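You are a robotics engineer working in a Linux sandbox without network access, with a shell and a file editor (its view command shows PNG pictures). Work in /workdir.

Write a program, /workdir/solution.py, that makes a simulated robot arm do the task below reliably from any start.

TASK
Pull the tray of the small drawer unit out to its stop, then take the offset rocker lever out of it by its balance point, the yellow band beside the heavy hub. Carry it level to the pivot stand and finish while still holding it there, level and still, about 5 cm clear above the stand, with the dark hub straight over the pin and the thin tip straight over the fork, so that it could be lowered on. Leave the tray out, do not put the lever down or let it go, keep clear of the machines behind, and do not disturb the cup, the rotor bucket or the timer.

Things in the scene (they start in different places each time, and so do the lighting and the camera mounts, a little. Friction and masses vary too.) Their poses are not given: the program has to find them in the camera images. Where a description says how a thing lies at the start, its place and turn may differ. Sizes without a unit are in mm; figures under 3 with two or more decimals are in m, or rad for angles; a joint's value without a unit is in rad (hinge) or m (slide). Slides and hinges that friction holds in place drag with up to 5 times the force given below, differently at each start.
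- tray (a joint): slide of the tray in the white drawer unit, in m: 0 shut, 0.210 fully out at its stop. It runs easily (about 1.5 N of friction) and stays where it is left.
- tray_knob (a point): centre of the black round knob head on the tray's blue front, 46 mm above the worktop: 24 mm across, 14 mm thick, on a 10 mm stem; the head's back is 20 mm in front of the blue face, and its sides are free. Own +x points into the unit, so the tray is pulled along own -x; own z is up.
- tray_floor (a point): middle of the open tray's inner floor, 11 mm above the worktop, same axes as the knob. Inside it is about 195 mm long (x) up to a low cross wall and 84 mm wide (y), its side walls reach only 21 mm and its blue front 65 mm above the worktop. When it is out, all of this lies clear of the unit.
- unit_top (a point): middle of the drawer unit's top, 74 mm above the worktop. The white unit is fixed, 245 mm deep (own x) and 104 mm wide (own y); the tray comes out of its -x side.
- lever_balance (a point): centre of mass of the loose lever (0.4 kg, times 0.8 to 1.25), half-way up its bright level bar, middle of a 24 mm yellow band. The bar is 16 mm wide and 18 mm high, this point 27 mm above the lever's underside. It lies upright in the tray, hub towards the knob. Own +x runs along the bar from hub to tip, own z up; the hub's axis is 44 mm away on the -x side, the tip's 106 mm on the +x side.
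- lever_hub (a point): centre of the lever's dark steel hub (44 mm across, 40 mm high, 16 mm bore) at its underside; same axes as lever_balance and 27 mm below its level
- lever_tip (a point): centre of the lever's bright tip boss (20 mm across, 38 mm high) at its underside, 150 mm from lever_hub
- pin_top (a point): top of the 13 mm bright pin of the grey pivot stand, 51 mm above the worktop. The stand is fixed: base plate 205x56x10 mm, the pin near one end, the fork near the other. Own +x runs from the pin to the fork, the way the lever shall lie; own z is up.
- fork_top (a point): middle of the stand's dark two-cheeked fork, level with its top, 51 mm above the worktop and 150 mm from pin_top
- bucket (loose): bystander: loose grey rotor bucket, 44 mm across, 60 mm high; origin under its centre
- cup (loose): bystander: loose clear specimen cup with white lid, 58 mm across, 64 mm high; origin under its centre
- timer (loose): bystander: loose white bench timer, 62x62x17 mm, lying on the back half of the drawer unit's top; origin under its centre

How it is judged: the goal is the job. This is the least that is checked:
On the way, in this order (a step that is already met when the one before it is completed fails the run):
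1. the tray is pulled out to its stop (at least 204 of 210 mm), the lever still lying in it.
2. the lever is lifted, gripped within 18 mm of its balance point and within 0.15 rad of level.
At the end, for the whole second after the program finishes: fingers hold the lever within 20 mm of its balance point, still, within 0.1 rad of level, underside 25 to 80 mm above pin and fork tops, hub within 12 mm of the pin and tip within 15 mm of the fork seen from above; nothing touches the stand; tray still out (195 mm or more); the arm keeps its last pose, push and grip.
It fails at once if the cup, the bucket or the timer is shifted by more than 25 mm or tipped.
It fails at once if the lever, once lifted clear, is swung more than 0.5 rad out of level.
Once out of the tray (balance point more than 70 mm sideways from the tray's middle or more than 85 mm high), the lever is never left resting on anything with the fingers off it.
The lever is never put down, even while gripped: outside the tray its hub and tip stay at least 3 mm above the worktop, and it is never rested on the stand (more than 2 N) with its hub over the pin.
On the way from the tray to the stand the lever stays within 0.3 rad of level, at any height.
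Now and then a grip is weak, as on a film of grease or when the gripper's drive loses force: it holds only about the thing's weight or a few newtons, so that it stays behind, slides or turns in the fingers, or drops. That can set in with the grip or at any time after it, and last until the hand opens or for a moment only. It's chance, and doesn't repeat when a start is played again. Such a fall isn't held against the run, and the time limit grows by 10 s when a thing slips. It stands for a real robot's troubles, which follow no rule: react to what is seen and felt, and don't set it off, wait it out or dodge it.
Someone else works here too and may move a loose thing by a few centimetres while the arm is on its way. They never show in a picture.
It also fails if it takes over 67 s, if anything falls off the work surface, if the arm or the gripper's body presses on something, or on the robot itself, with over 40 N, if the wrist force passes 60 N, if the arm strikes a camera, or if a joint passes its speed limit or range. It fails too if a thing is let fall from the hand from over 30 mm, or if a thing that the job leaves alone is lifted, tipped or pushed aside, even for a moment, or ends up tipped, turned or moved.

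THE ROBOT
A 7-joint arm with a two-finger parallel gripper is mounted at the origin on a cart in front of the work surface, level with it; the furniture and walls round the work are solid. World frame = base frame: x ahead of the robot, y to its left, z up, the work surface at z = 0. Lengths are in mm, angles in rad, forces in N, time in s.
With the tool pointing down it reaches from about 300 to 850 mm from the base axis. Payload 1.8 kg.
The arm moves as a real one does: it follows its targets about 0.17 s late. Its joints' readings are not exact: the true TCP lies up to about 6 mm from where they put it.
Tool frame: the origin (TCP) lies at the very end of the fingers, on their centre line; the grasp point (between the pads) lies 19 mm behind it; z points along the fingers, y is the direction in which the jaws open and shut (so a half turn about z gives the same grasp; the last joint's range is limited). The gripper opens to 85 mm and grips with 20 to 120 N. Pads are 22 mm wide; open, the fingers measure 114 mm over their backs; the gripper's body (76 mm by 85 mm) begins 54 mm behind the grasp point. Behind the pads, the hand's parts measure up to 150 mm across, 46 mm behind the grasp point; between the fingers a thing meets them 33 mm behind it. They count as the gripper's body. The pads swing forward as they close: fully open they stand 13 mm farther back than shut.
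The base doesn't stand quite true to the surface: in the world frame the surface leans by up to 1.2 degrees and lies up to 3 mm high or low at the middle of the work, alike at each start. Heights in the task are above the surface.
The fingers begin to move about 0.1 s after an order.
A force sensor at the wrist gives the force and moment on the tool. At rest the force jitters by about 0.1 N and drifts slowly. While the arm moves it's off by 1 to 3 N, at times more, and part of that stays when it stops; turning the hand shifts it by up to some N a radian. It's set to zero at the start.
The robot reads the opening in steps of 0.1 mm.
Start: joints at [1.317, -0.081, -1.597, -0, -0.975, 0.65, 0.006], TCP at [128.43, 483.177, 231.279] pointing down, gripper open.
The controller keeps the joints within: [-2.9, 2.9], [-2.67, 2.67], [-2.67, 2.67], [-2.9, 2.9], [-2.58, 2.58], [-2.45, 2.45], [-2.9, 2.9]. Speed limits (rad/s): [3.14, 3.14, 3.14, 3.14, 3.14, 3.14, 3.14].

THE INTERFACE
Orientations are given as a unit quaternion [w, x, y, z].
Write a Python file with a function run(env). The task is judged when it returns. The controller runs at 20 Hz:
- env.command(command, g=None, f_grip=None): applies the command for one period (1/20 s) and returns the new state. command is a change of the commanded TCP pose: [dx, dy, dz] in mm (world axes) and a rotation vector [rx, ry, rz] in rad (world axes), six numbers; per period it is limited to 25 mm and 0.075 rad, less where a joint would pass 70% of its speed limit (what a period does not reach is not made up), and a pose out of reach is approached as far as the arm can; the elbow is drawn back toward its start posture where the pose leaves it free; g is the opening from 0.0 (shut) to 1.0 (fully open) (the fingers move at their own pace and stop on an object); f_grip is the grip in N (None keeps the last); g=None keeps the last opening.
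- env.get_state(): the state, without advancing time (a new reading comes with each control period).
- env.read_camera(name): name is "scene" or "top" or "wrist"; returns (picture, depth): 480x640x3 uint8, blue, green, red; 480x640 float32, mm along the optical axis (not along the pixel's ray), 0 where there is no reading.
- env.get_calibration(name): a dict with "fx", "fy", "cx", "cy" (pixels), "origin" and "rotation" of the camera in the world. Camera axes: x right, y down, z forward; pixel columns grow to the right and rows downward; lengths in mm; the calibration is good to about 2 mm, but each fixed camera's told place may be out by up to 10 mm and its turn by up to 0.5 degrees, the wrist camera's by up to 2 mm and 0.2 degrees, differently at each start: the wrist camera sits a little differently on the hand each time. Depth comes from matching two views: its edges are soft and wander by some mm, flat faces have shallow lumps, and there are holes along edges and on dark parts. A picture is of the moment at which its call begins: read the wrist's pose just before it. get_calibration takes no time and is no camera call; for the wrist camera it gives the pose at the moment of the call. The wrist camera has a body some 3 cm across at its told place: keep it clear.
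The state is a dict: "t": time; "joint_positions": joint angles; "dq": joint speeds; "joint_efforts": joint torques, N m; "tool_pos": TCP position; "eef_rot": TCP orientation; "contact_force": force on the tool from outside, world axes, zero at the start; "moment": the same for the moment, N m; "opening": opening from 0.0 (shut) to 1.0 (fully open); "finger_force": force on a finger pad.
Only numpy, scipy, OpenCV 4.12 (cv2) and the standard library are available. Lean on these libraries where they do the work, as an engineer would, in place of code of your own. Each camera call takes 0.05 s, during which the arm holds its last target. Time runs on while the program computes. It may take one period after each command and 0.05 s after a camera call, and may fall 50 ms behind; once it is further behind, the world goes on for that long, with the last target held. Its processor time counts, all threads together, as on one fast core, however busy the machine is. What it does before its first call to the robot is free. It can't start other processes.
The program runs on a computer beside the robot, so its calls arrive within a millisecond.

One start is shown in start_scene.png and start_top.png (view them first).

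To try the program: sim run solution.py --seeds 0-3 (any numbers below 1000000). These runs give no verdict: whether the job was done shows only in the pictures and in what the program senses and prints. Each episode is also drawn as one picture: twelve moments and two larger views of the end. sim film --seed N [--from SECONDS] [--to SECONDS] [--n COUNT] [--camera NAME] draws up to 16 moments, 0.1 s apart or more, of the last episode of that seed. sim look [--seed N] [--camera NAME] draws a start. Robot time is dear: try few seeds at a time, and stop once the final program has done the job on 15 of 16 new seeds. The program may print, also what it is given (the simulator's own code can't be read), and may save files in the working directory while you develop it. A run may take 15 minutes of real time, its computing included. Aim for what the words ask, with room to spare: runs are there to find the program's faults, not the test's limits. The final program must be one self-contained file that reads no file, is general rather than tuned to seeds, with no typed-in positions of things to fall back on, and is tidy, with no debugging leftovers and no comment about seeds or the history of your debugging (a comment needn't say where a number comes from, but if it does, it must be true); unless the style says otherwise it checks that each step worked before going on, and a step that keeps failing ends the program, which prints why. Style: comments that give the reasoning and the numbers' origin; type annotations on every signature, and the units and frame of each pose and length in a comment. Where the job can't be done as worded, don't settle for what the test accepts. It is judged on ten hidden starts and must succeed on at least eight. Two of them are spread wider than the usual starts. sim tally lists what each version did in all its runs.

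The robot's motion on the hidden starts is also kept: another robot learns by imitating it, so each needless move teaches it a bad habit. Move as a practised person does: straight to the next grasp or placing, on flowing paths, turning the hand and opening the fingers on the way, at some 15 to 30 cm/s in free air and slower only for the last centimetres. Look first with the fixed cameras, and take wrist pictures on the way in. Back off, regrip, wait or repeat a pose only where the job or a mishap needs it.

View /workdir/start_scene.png

View /workdir/start_top.png

```bash
cd /workdir; ls -la; sim --help; nproc; python3 -V; python3 -c "import matplotlib"
```

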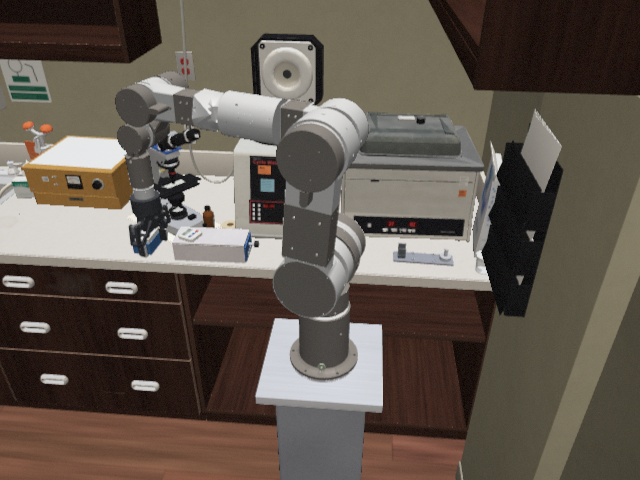

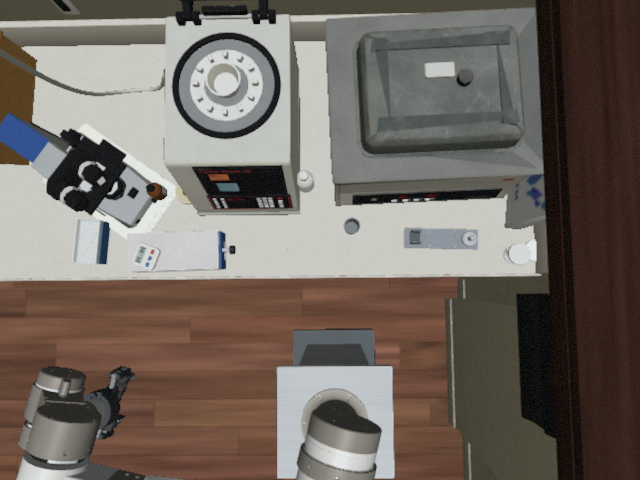

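```text
total 928
drwxr-xr-x  3 agent agent   4096 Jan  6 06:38 .
drwxr-xr-x 23 root  root    4096 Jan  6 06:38 ..
drwxr-xr-x  2 agent agent   4096 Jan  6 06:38 pics
-rw-r--r--  1 agent agent 472200 Jan  1  1970 start_scene.png
-rw-r--r--  1 agent agent 459521 Jan  1  1970 start_top.png
usage: sim [-h] {run,look,film,tally} ...

positional arguments:
  {run,look,film,tally}

options:
  -h, --help            show this help message and exit
4
Python 3.13.15
Traceback (most recent call last):
  File "<string>", line 1, in <module>
    import matplotlib
ModuleNotFoundError: No module named 'matplotlib'
```

```bash
cd /workdir; for c in run look film tally; do sim $c --help; done; for s in 1 2 3 4 5 6; do sim look --seed $s --camera top; done; ls pics
```

```text
usage: sim run [-h] [--seeds SEEDS] [--film] program

positional arguments:
  program

options:
  -h, --help     show this help message and exit
  --seeds SEEDS
  --film
usage: sim look [-h] [--seed SEED] [--camera CAMERA]

options:
  -h, --help       show this help message and exit
  --seed SEED
  --camera CAMERA
usage: sim film [-h] [--seed SEED] [--from START] [--to STOP] [--n N]
                [--camera CAMERA]

options:
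  -h, --help       show this help message and exit
  --seed SEED
  --from START
  --to STOP
  --n N
  --camera CAMERA
usage: sim tally [-h] [program]

positional arguments:
  program

options:
  -h, --help  show this help message and exit
picture: /workdir/pics/look_1.png
picture: /workdir/pics/look_2.png
picture: /workdir/pics/look_3.png
picture: /workdir/pics/look_4.png
picture: /workdir/pics/look_5.png
picture: /workdir/pics/look_6.png
look_1.png
look_2.png
look_3.png
look_4.png
look_5.png
look_6.png
```

```bash
cd /workdir; python3 -c "
import cv2,numpy as np
im=[cv2.imread(f'pics/look_{i}.png') for i in range(1,7)]
print(im[0].shape)
im=[cv2.resize(i[130:330],None,fx=1.5,fy=1.5) for i in im]
cv2.imwrite('pics/m.png',np.vstack([np.hstack(im[i:i+2]) for i in (0,2,4)]))"
```

View /workdir/pics/m.png

```text
(480, 640, 3)
```

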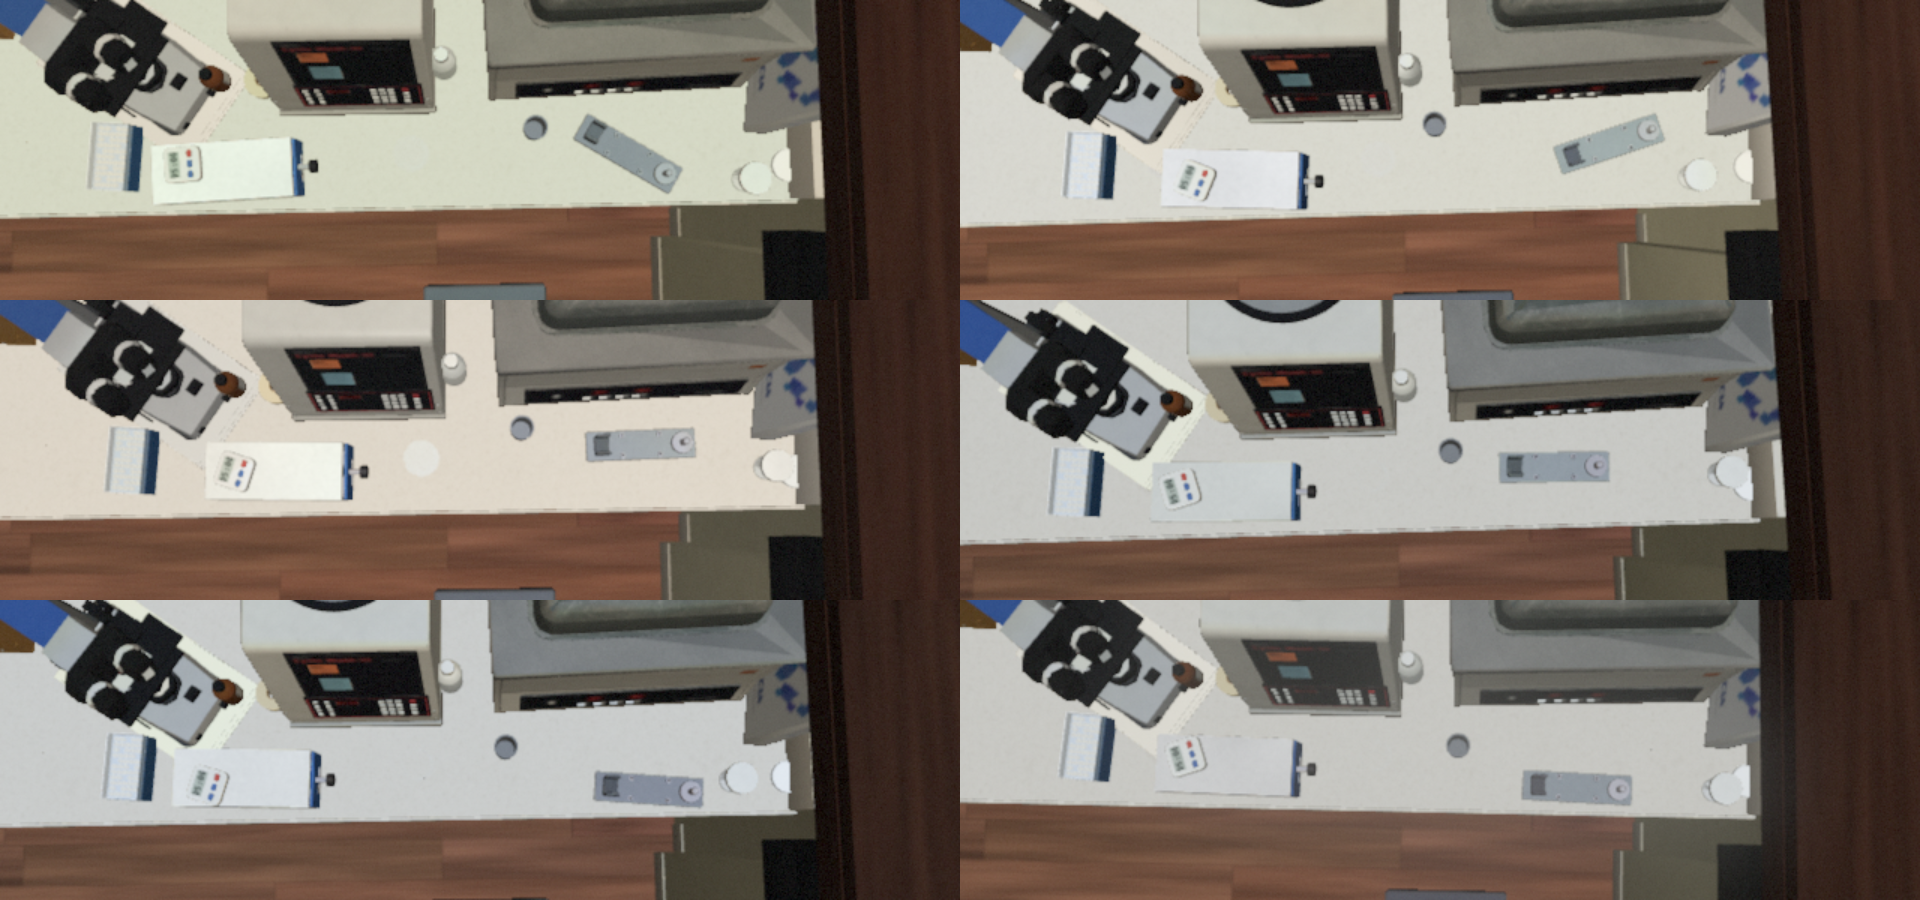

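```bash
cd /workdir; mkdir -p d; cat > probe.py <<'E'
import numpy as np, pickle, time, glob
def run(env):
    o={'s':env.get_state()}
    for n in ('top','scene','wrist'):
        c=env.get_calibration(n); o[n]=(c,)+tuple(env.read_camera(n))
    k=len(glob.glob('/workdir/d/p_*.pkl'))
    pickle.dump(o,open(f'/workdir/d/p_{time.time_ns()}.pkl','wb'))
    print(o['s']); print({n:o[n][0] for n in ('top','scene','wrist')})
E
time sim run probe.py --seeds 0-1; ls d pics
```

```text
seed 0: ran (1.45 s)
  peaks (forces smoothed over 0.04 s; joint_speed as a share of its limit): {'wrist_N': 0.87, 'joint_speed': 0.01}
  printed:
    {'t': 0.0, 'joint_positions': array([ 1.31726236e+00, -7.56527092e-02, -1.60900258e+00,  1.34657917e-03,
           -9.77175093e-01,  6.50292823e-01,  6.20574169e-03]), 'dq': array([-0.00182653,  0.01961119, -0.03341261,  0.00471429, -0.0112108 ,
            0.00800037, -0.00010069]), 'joint_efforts': array([-4.09577197e-01, -3.44923365e+01,  3.69054404e+01, -1.79518625e+00,
            2.10374754e+00,  7.56973662e-02,  2.15649166e-02]), 'tool_pos': array([126.27747226, 477.34267918, 222.14228244]), 'eef_rot': array([ 0.00537611,  0.79266988,  0.60957494, -0.00799677]), 'contact_force': array([0., 0., 0.]), 'moment': array([-0.00164018, -0.00106093, -0.00246709]), 'finger_force': 0.0, 'opening': 1.0006440281030444}
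    {'top': {'fx': 496.23469369301796, 'fy': 496.23469369301796, 'cx': 321.8585376894822, 'cy': 238.91135249349657, 'origin': array([ 415.13507711,   13.14725585, 1384.00587266]), 'rotation': array([ 0.02853388, -0.70644876,  0.7069108 , -0.01982648])}, 'scene': {'fx': 533.1697614883745, 'fy': 533.1697614883745, 'cx': 328.3655721952955, 'cy': 235.07538321077277, 'origin': array([-1033.84864392,  -110.84894182,  1065.82573917]), 'rotation': array([-0.35408266,  0.62815482, -0.61789052,  0.31346178])}, 'wrist': {'fx': 402.5194530057027, 'fy': 402.5194530057027, 'cx': 325.1905587606509, 'cy': 245.9017254960892, 'origin': array([121.4941399 , 549.89533916, 362.85248434]), 'rotation': array([ 0.14205005,  0.98133472, -0.12818218, -0.0193204 ])}}
seed 1: ran (1.45 s)
  peaks (forces smoothed over 0.04 s; joint_speed as a share of its limit): {'wrist_N': 0.87, 'joint_speed': 0.01}
  printed:
    {'t': 0.0, 'joint_positions': array([ 1.31726562e+00, -7.56497276e-02, -1.60900712e+00,  1.34334070e-03,
           -9.77174174e-01,  6.50301429e-01,  6.19931099e-03]), 'dq': array([-0.00171014,  0.01990679, -0.03189403,  0.00540286, -0.01111089,
            0.0073962 ,  0.00012734]), 'joint_efforts': array([-4.06427024e-01, -3.44688962e+01,  3.69167090e+01, -1.76728322e+00,
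            2.12462784e+00,  8.47000746e-02,  2.11979049e-02]), 'tool_pos': array([126.27613164, 477.33825566, 222.13863668]), 'eef_rot': array([ 0.00538204,  0.79266692,  0.60957868, -0.00800179]), 'contact_force': array([0., 0., 0.]), 'moment': array([ 0.00243455, -0.00557015,  0.00164798]), 'finger_force': 0.0, 'opening': 1.0006440281030444}
    {'top': {'fx': 496.23469369301796, 'fy': 496.23469369301796, 'cx': 321.8585376894822, 'cy': 238.91135249349657, 'origin': array([ 409.87220334,    4.07158224, 1376.28394209]), 'rotation': array([ 0.01916607, -0.70002628,  0.71375925, -0.01198356])}, 'scene': {'fx': 533.1697614883745, 'fy': 533.1697614883745, 'cx': 328.3655721952955, 'cy': 235.07538321077277, 'origin': array([-1015.96065977,   -91.28021883,  1064.71699744]), 'rotation': array([-0.35405625,  0.63819616, -0.60464894,  0.31898196])}, 'wrist': {'fx': 402.5194530057027, 'fy': 402.5194530057027, 'cx': 325.1905587606509, 'cy': 245.9017254960892, 'origin': array([121.49343107, 549.89558756, 362.8519949 ]), 'rotation': array([ 0.14205005,  0.98133472, -0.12818218, -0.0193204 ])}}
2 run
d:
p_1799217551454743476.pkl
p_1799217552821740302.pkl

pics:
look_1.png
look_2.png
look_3.png
look_4.png
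look_5.png
look_6.png
m.png

real	0m5.310s
user	0m0.035s
sys	0m0.004s
```

```bash
cd /workdir; cat > u.py <<'E'
import numpy as np, cv2, pickle, glob
from scipy.spatial.transform import Rotation as Ro
np.set_printoptions(precision=3,suppress=True,linewidth=160)
def R(q): return Ro.from_quat(np.roll(q,-1)).as_matrix()
def cloud(c,d):
    v,u=np.mgrid[:480,:640]
    P=np.dstack([(u-c['cx'])/c['fx']*d,(v-c['cy'])/c['fy']*d,d])@R(c['rotation']).T+c['origin']
    P[d<=0]=np.nan
    return P
def col(z,lo,hi):
    im=cv2.applyColorMap(np.nan_to_num(np.clip((z-lo)/(hi-lo),0,1)*255).astype(np.uint8),cv2.COLORMAP_TURBO); im[np.isnan(z)]=0; return im
E
python3 -c "
from u import *
o=pickle.load(open(sorted(glob.glob('d/p_*'))[0],'rb'))
c,im,d=o['top'];P=cloud(c,d)
f=lambda a:cv2.resize(a[160:300,60:560],None,fx=3.5,fy=3.5,interpolation=0)
cv2.imwrite('pics/a.png',np.vstack([f(im),f(col(P[...,2],-20,100))]))
Rt=R(o['s']['eef_rot']);w=o['wrist'][0]
print(Rt, Rt.T@(w['origin']-o['s']['tool_pos']),Rt.T@R(w['rotation']),sep='\n')
cv2.imwrite('pics/b.png',np.hstack([o['wrist'][1],col(np.where(o['wrist'][2]>0,o['wrist'][2],np.nan),0,600)]))
# height map
H=np.full((120,300),np.nan)
for n in ('top','scene'):
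  Q=cloud(o[n][0],o[n][2]).reshape(-1,3);Q=Q[np.isfinite(Q[:,0])]
  i=((850-Q[:,0])/5).astype(int);j=((750-Q[:,1])/5).astype(int);k=(i>=0)&(i<120)&(j>=0)&(j<300)
  np.fmax.at(H,(i[k],j[k]),Q[k,2])
I=cv2.resize(col(H,-20,600),None,fx=6,fy=6,interpolation=0)
for x in range(300,850,100): cv2.line(I,(0,int((850-x)*1.2)),(1800,int((850-x)*1.2)),(255,255,255));cv2.putText(I,str(x),(0,int((850-x)*1.2)),0,.6,(255,255,255))
for y in range(-700,750,100): cv2.line(I,(int((750-y)*1.2),0),(int((750-y)*1.2),720),(255,255,255));cv2.putText(I,str(y),(int((750-y)*1.2),15),0,.6,(255,255,255))
cv2.imwrite('pics/c.png',I)
"
```

View /workdir/pics/a.png

View /workdir/pics/b.png

View /workdir/pics/c.png

```text
[[ 0.257  0.966 -0.006]
 [ 0.966 -0.257 -0.018]
 [-0.019 -0.001 -1.   ]]
[  66.176  -23.425 -141.985]
[[-0.    -0.964 -0.265]
 [ 1.    -0.    -0.   ]
 [ 0.    -0.265  0.964]]
```

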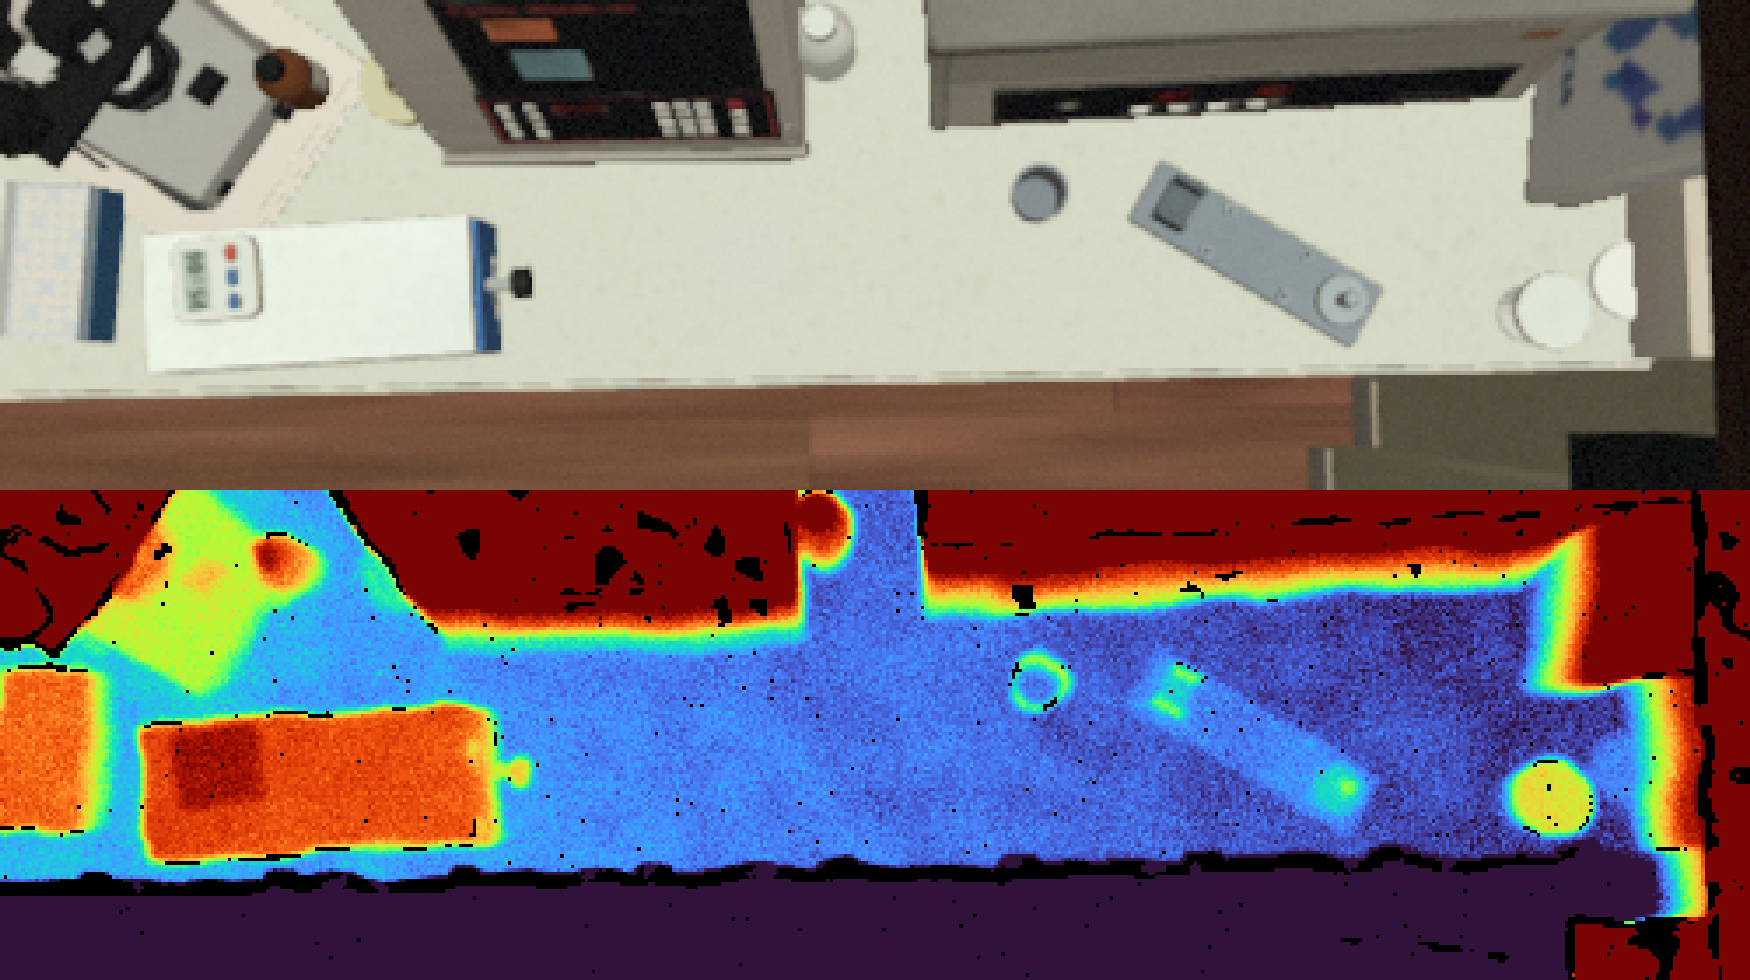

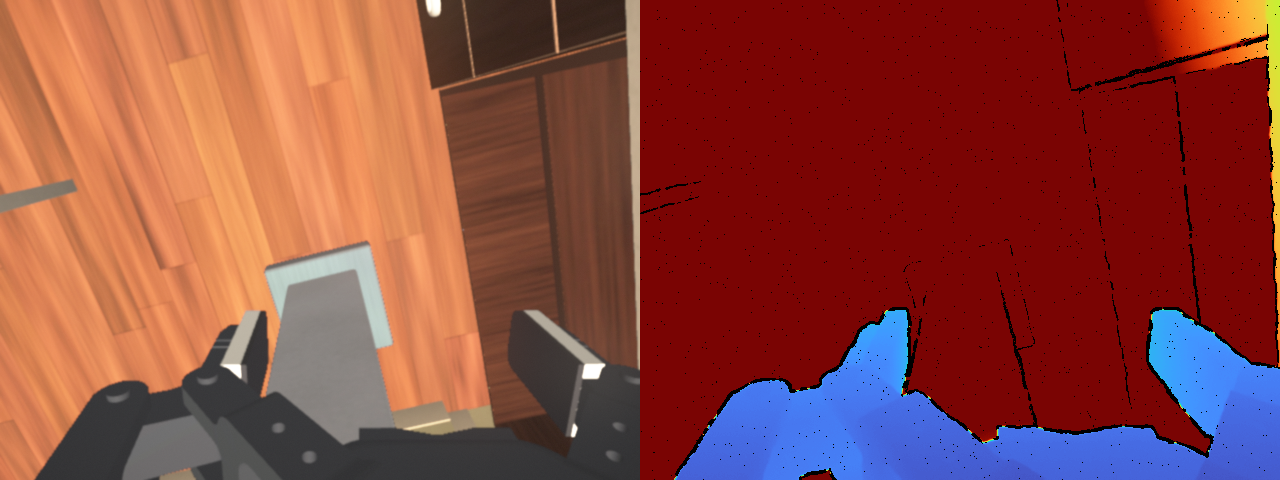

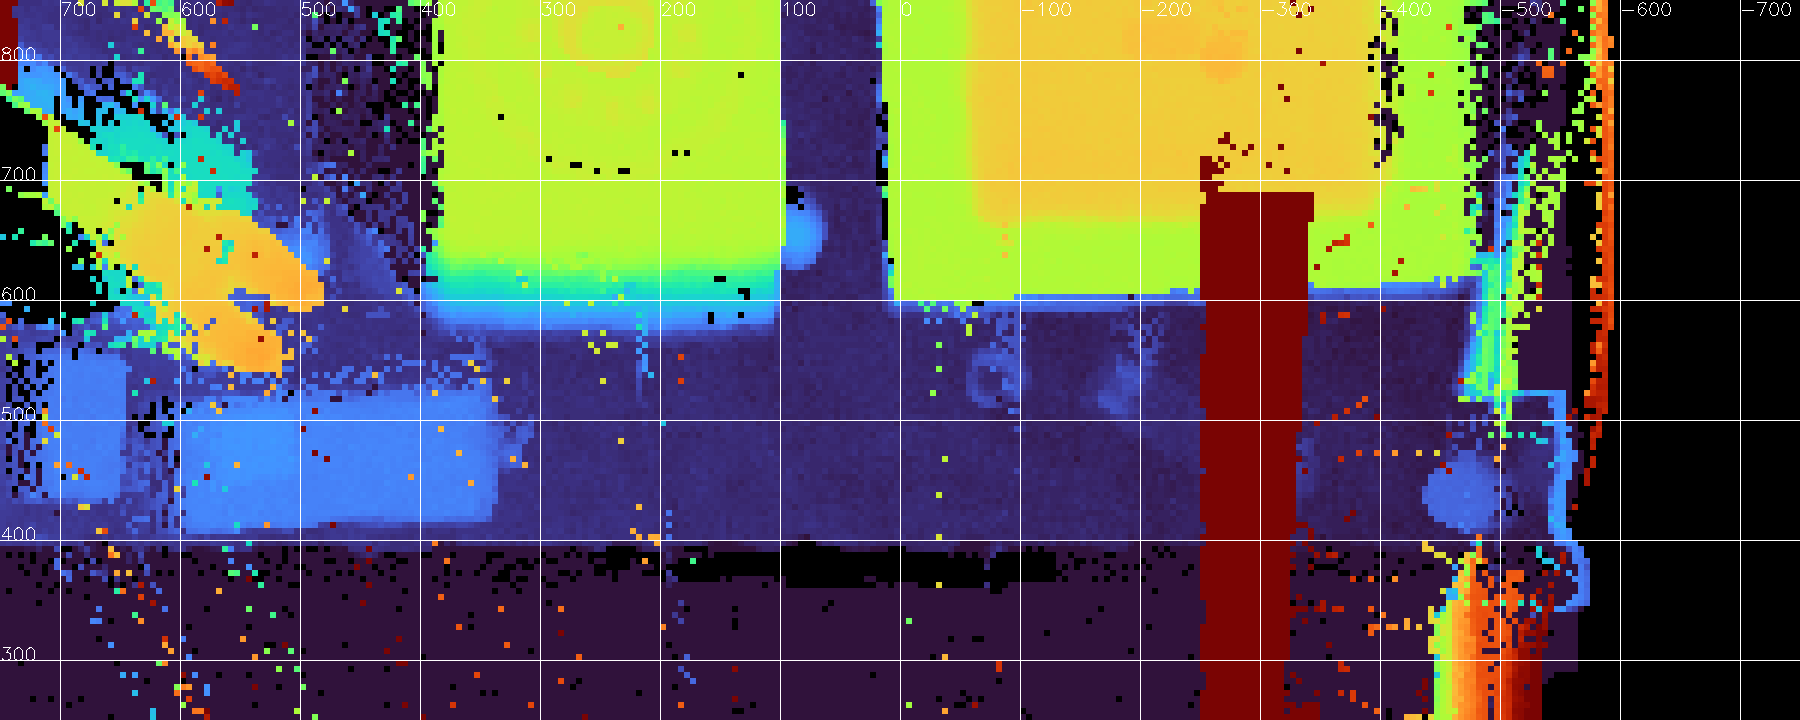

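```bash
cd /workdir; cat > t1.py <<'E'
from u import *
for f in sorted(glob.glob('d/p_*')):
    o=pickle.load(open(f,'rb'))
    c,im,d=o['top'];P=cloud(c,d)
    k=(abs(P[...,2])<30)&(P[...,0]>300)&(P[...,0]<850)
    Q=P[k];w=np.ones(len(Q),bool)
    for t in (15,8,5,5):
        A=np.c_[Q[:,:2],np.ones(len(Q))];pl=np.linalg.lstsq(A[w],Q[w,2],rcond=None)[0];r=Q[:,2]-A@pl;w=abs(r)<t
    print(pl*[57.3,57.3,1],pl@[480,0,1],r[w].std())
    hsv=cv2.cvtColor(im,cv2.COLOR_BGR2HSV)
    m=((hsv[...,0]>95)&(hsv[...,0]<125)&(hsv[...,1]>110)&(hsv[...,2]>40)).astype(np.uint8)
    n,l,st,ce=cv2.connectedComponentsWithStats(m)
    for i in range(1,n):
        if st[i,4]>40: print(st[i],np.nanmedian(P[l==i],0),np.median(hsv[l==i],0))
    m=(hsv[...,2]<70)&(P[...,2]<80)&(P[...,2]>20)
    n,l,st,ce=cv2.connectedComponentsWithStats(m.astype(np.uint8))
    for i in range(1,n):
        if st[i,4]>15: print('dark',st[i],np.nanmedian(P[l==i],0),np.median(hsv[l==i],0))
    S=cloud(o['scene'][0],o['scene'][2])
    k=(S[...,1]<-200)&(S[...,1]>-400)&(S[...,2]>500)&(S[...,0]<700)
    print(np.percentile(S[k],[1,50,99],axis=0))
E
python3 t1.py
```

```text
[-0.717  1.136  2.318] -3.689672787457062 2.5058507604651252
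[  0 110  31  44 775] [701.039 683.886 319.899] [109. 149. 131.]
[520 165  13   9  45] [ 629.36  -491.476  145.008] [108. 118.  82.]
[519 178  12  10  56] [ 594.986 -490.17   149.229] [113. 126.  84.]
[ 86 215   9  42 260] [490.618 650.832  27.029] [104. 143.  82.]
[195 223   8  37 182] [468.603 347.196  60.965] [106. 142. 101.]
dark [ 92 170  19  21 163] [627.908 594.753  65.447] [60. 20. 32.]
dark [114 179  11  11  68] [626.481 560.039  55.914] [50.  21.5 30. ]
dark [355 179 139  15 856] [ 605.292 -273.123   57.662] [92. 46. 21.]
dark [138 182  14  12  56] [615.065 498.648  37.369] [ 12. 148.  56.]
dark [344 187   7   8  42] [593.478 -50.521  57.642] [42.5 42.  22. ]
dark [275 195   8   4  21] [581.639 130.742  62.785] [73. 81. 33.]
dark [218 197  32   3  68] [579.617 249.26   70.495] [75.  91.5 23. ]
dark [206 237   6   8  38] [471.21  320.804  50.156] [45. 12. 37.]
dark [306 391  44  18 190] [56.514 11.185 57.9  ] [19. 35. 61.]
[[-185.595 -398.407  792.607]
 [-181.172 -312.089  853.328]
 [ 385.962 -263.883  923.686]]
[-0.565  0.838 10.507] 5.7755057705685875 2.5075723861318484
[   0  106   47   50 1300] [724.942 688.662 324.94 ] [109. 151. 132.]
[550 175  12  12  61] [ 628.033 -509.147  248.828] [103. 117. 107.]
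[530 193  13   9  67] [ 600.966 -498.105  168.421] [113. 128. 115.]
[545 206  14   8  49] [ 561.078 -500.842  246.029] [113. 120. 114.]
[ 95 219  10  42 247] [505.735 637.218  36.227] [106. 145.  79.]
[230 234   8  37 133] [468.304 268.405  60.465] [107. 144. 112.]
dark [108 175  15  21 123] [646.632 577.239  72.574] [75. 14. 33.]
dark [149 182  16  18  75] [629.745 475.07   47.519] [ 12. 153.  57.]
dark [126 184  10  11  65] [641.687 546.666  62.483] [60. 19. 32.]
dark [442 195  23   8 131] [ 614.722 -320.436   61.48 ] [109.  38.  22.]
dark [467 194  36   8 175] [ 615.778 -407.347   60.635] [90. 27. 24.]
dark [354 196  86   9 378] [ 610.089 -143.195   62.462] [75. 32. 26.]
dark [228 204  32   3  64] [595.518 233.378  68.808] [96. 36. 23.]
dark [285 205   8   3  19] [593.656 119.224  62.636] [50. 62. 35.]
dark [242 249   5   8  36] [469.429 237.387  62.465] [75. 15. 42.]
dark [313 402  42  17 185] [67.841  0.169 55.336] [21. 26. 59.]
[[-197.33  -398.34   795.702]
 [-192.802 -314.775  853.645]
 [ 281.797 -271.847  910.517]]
```

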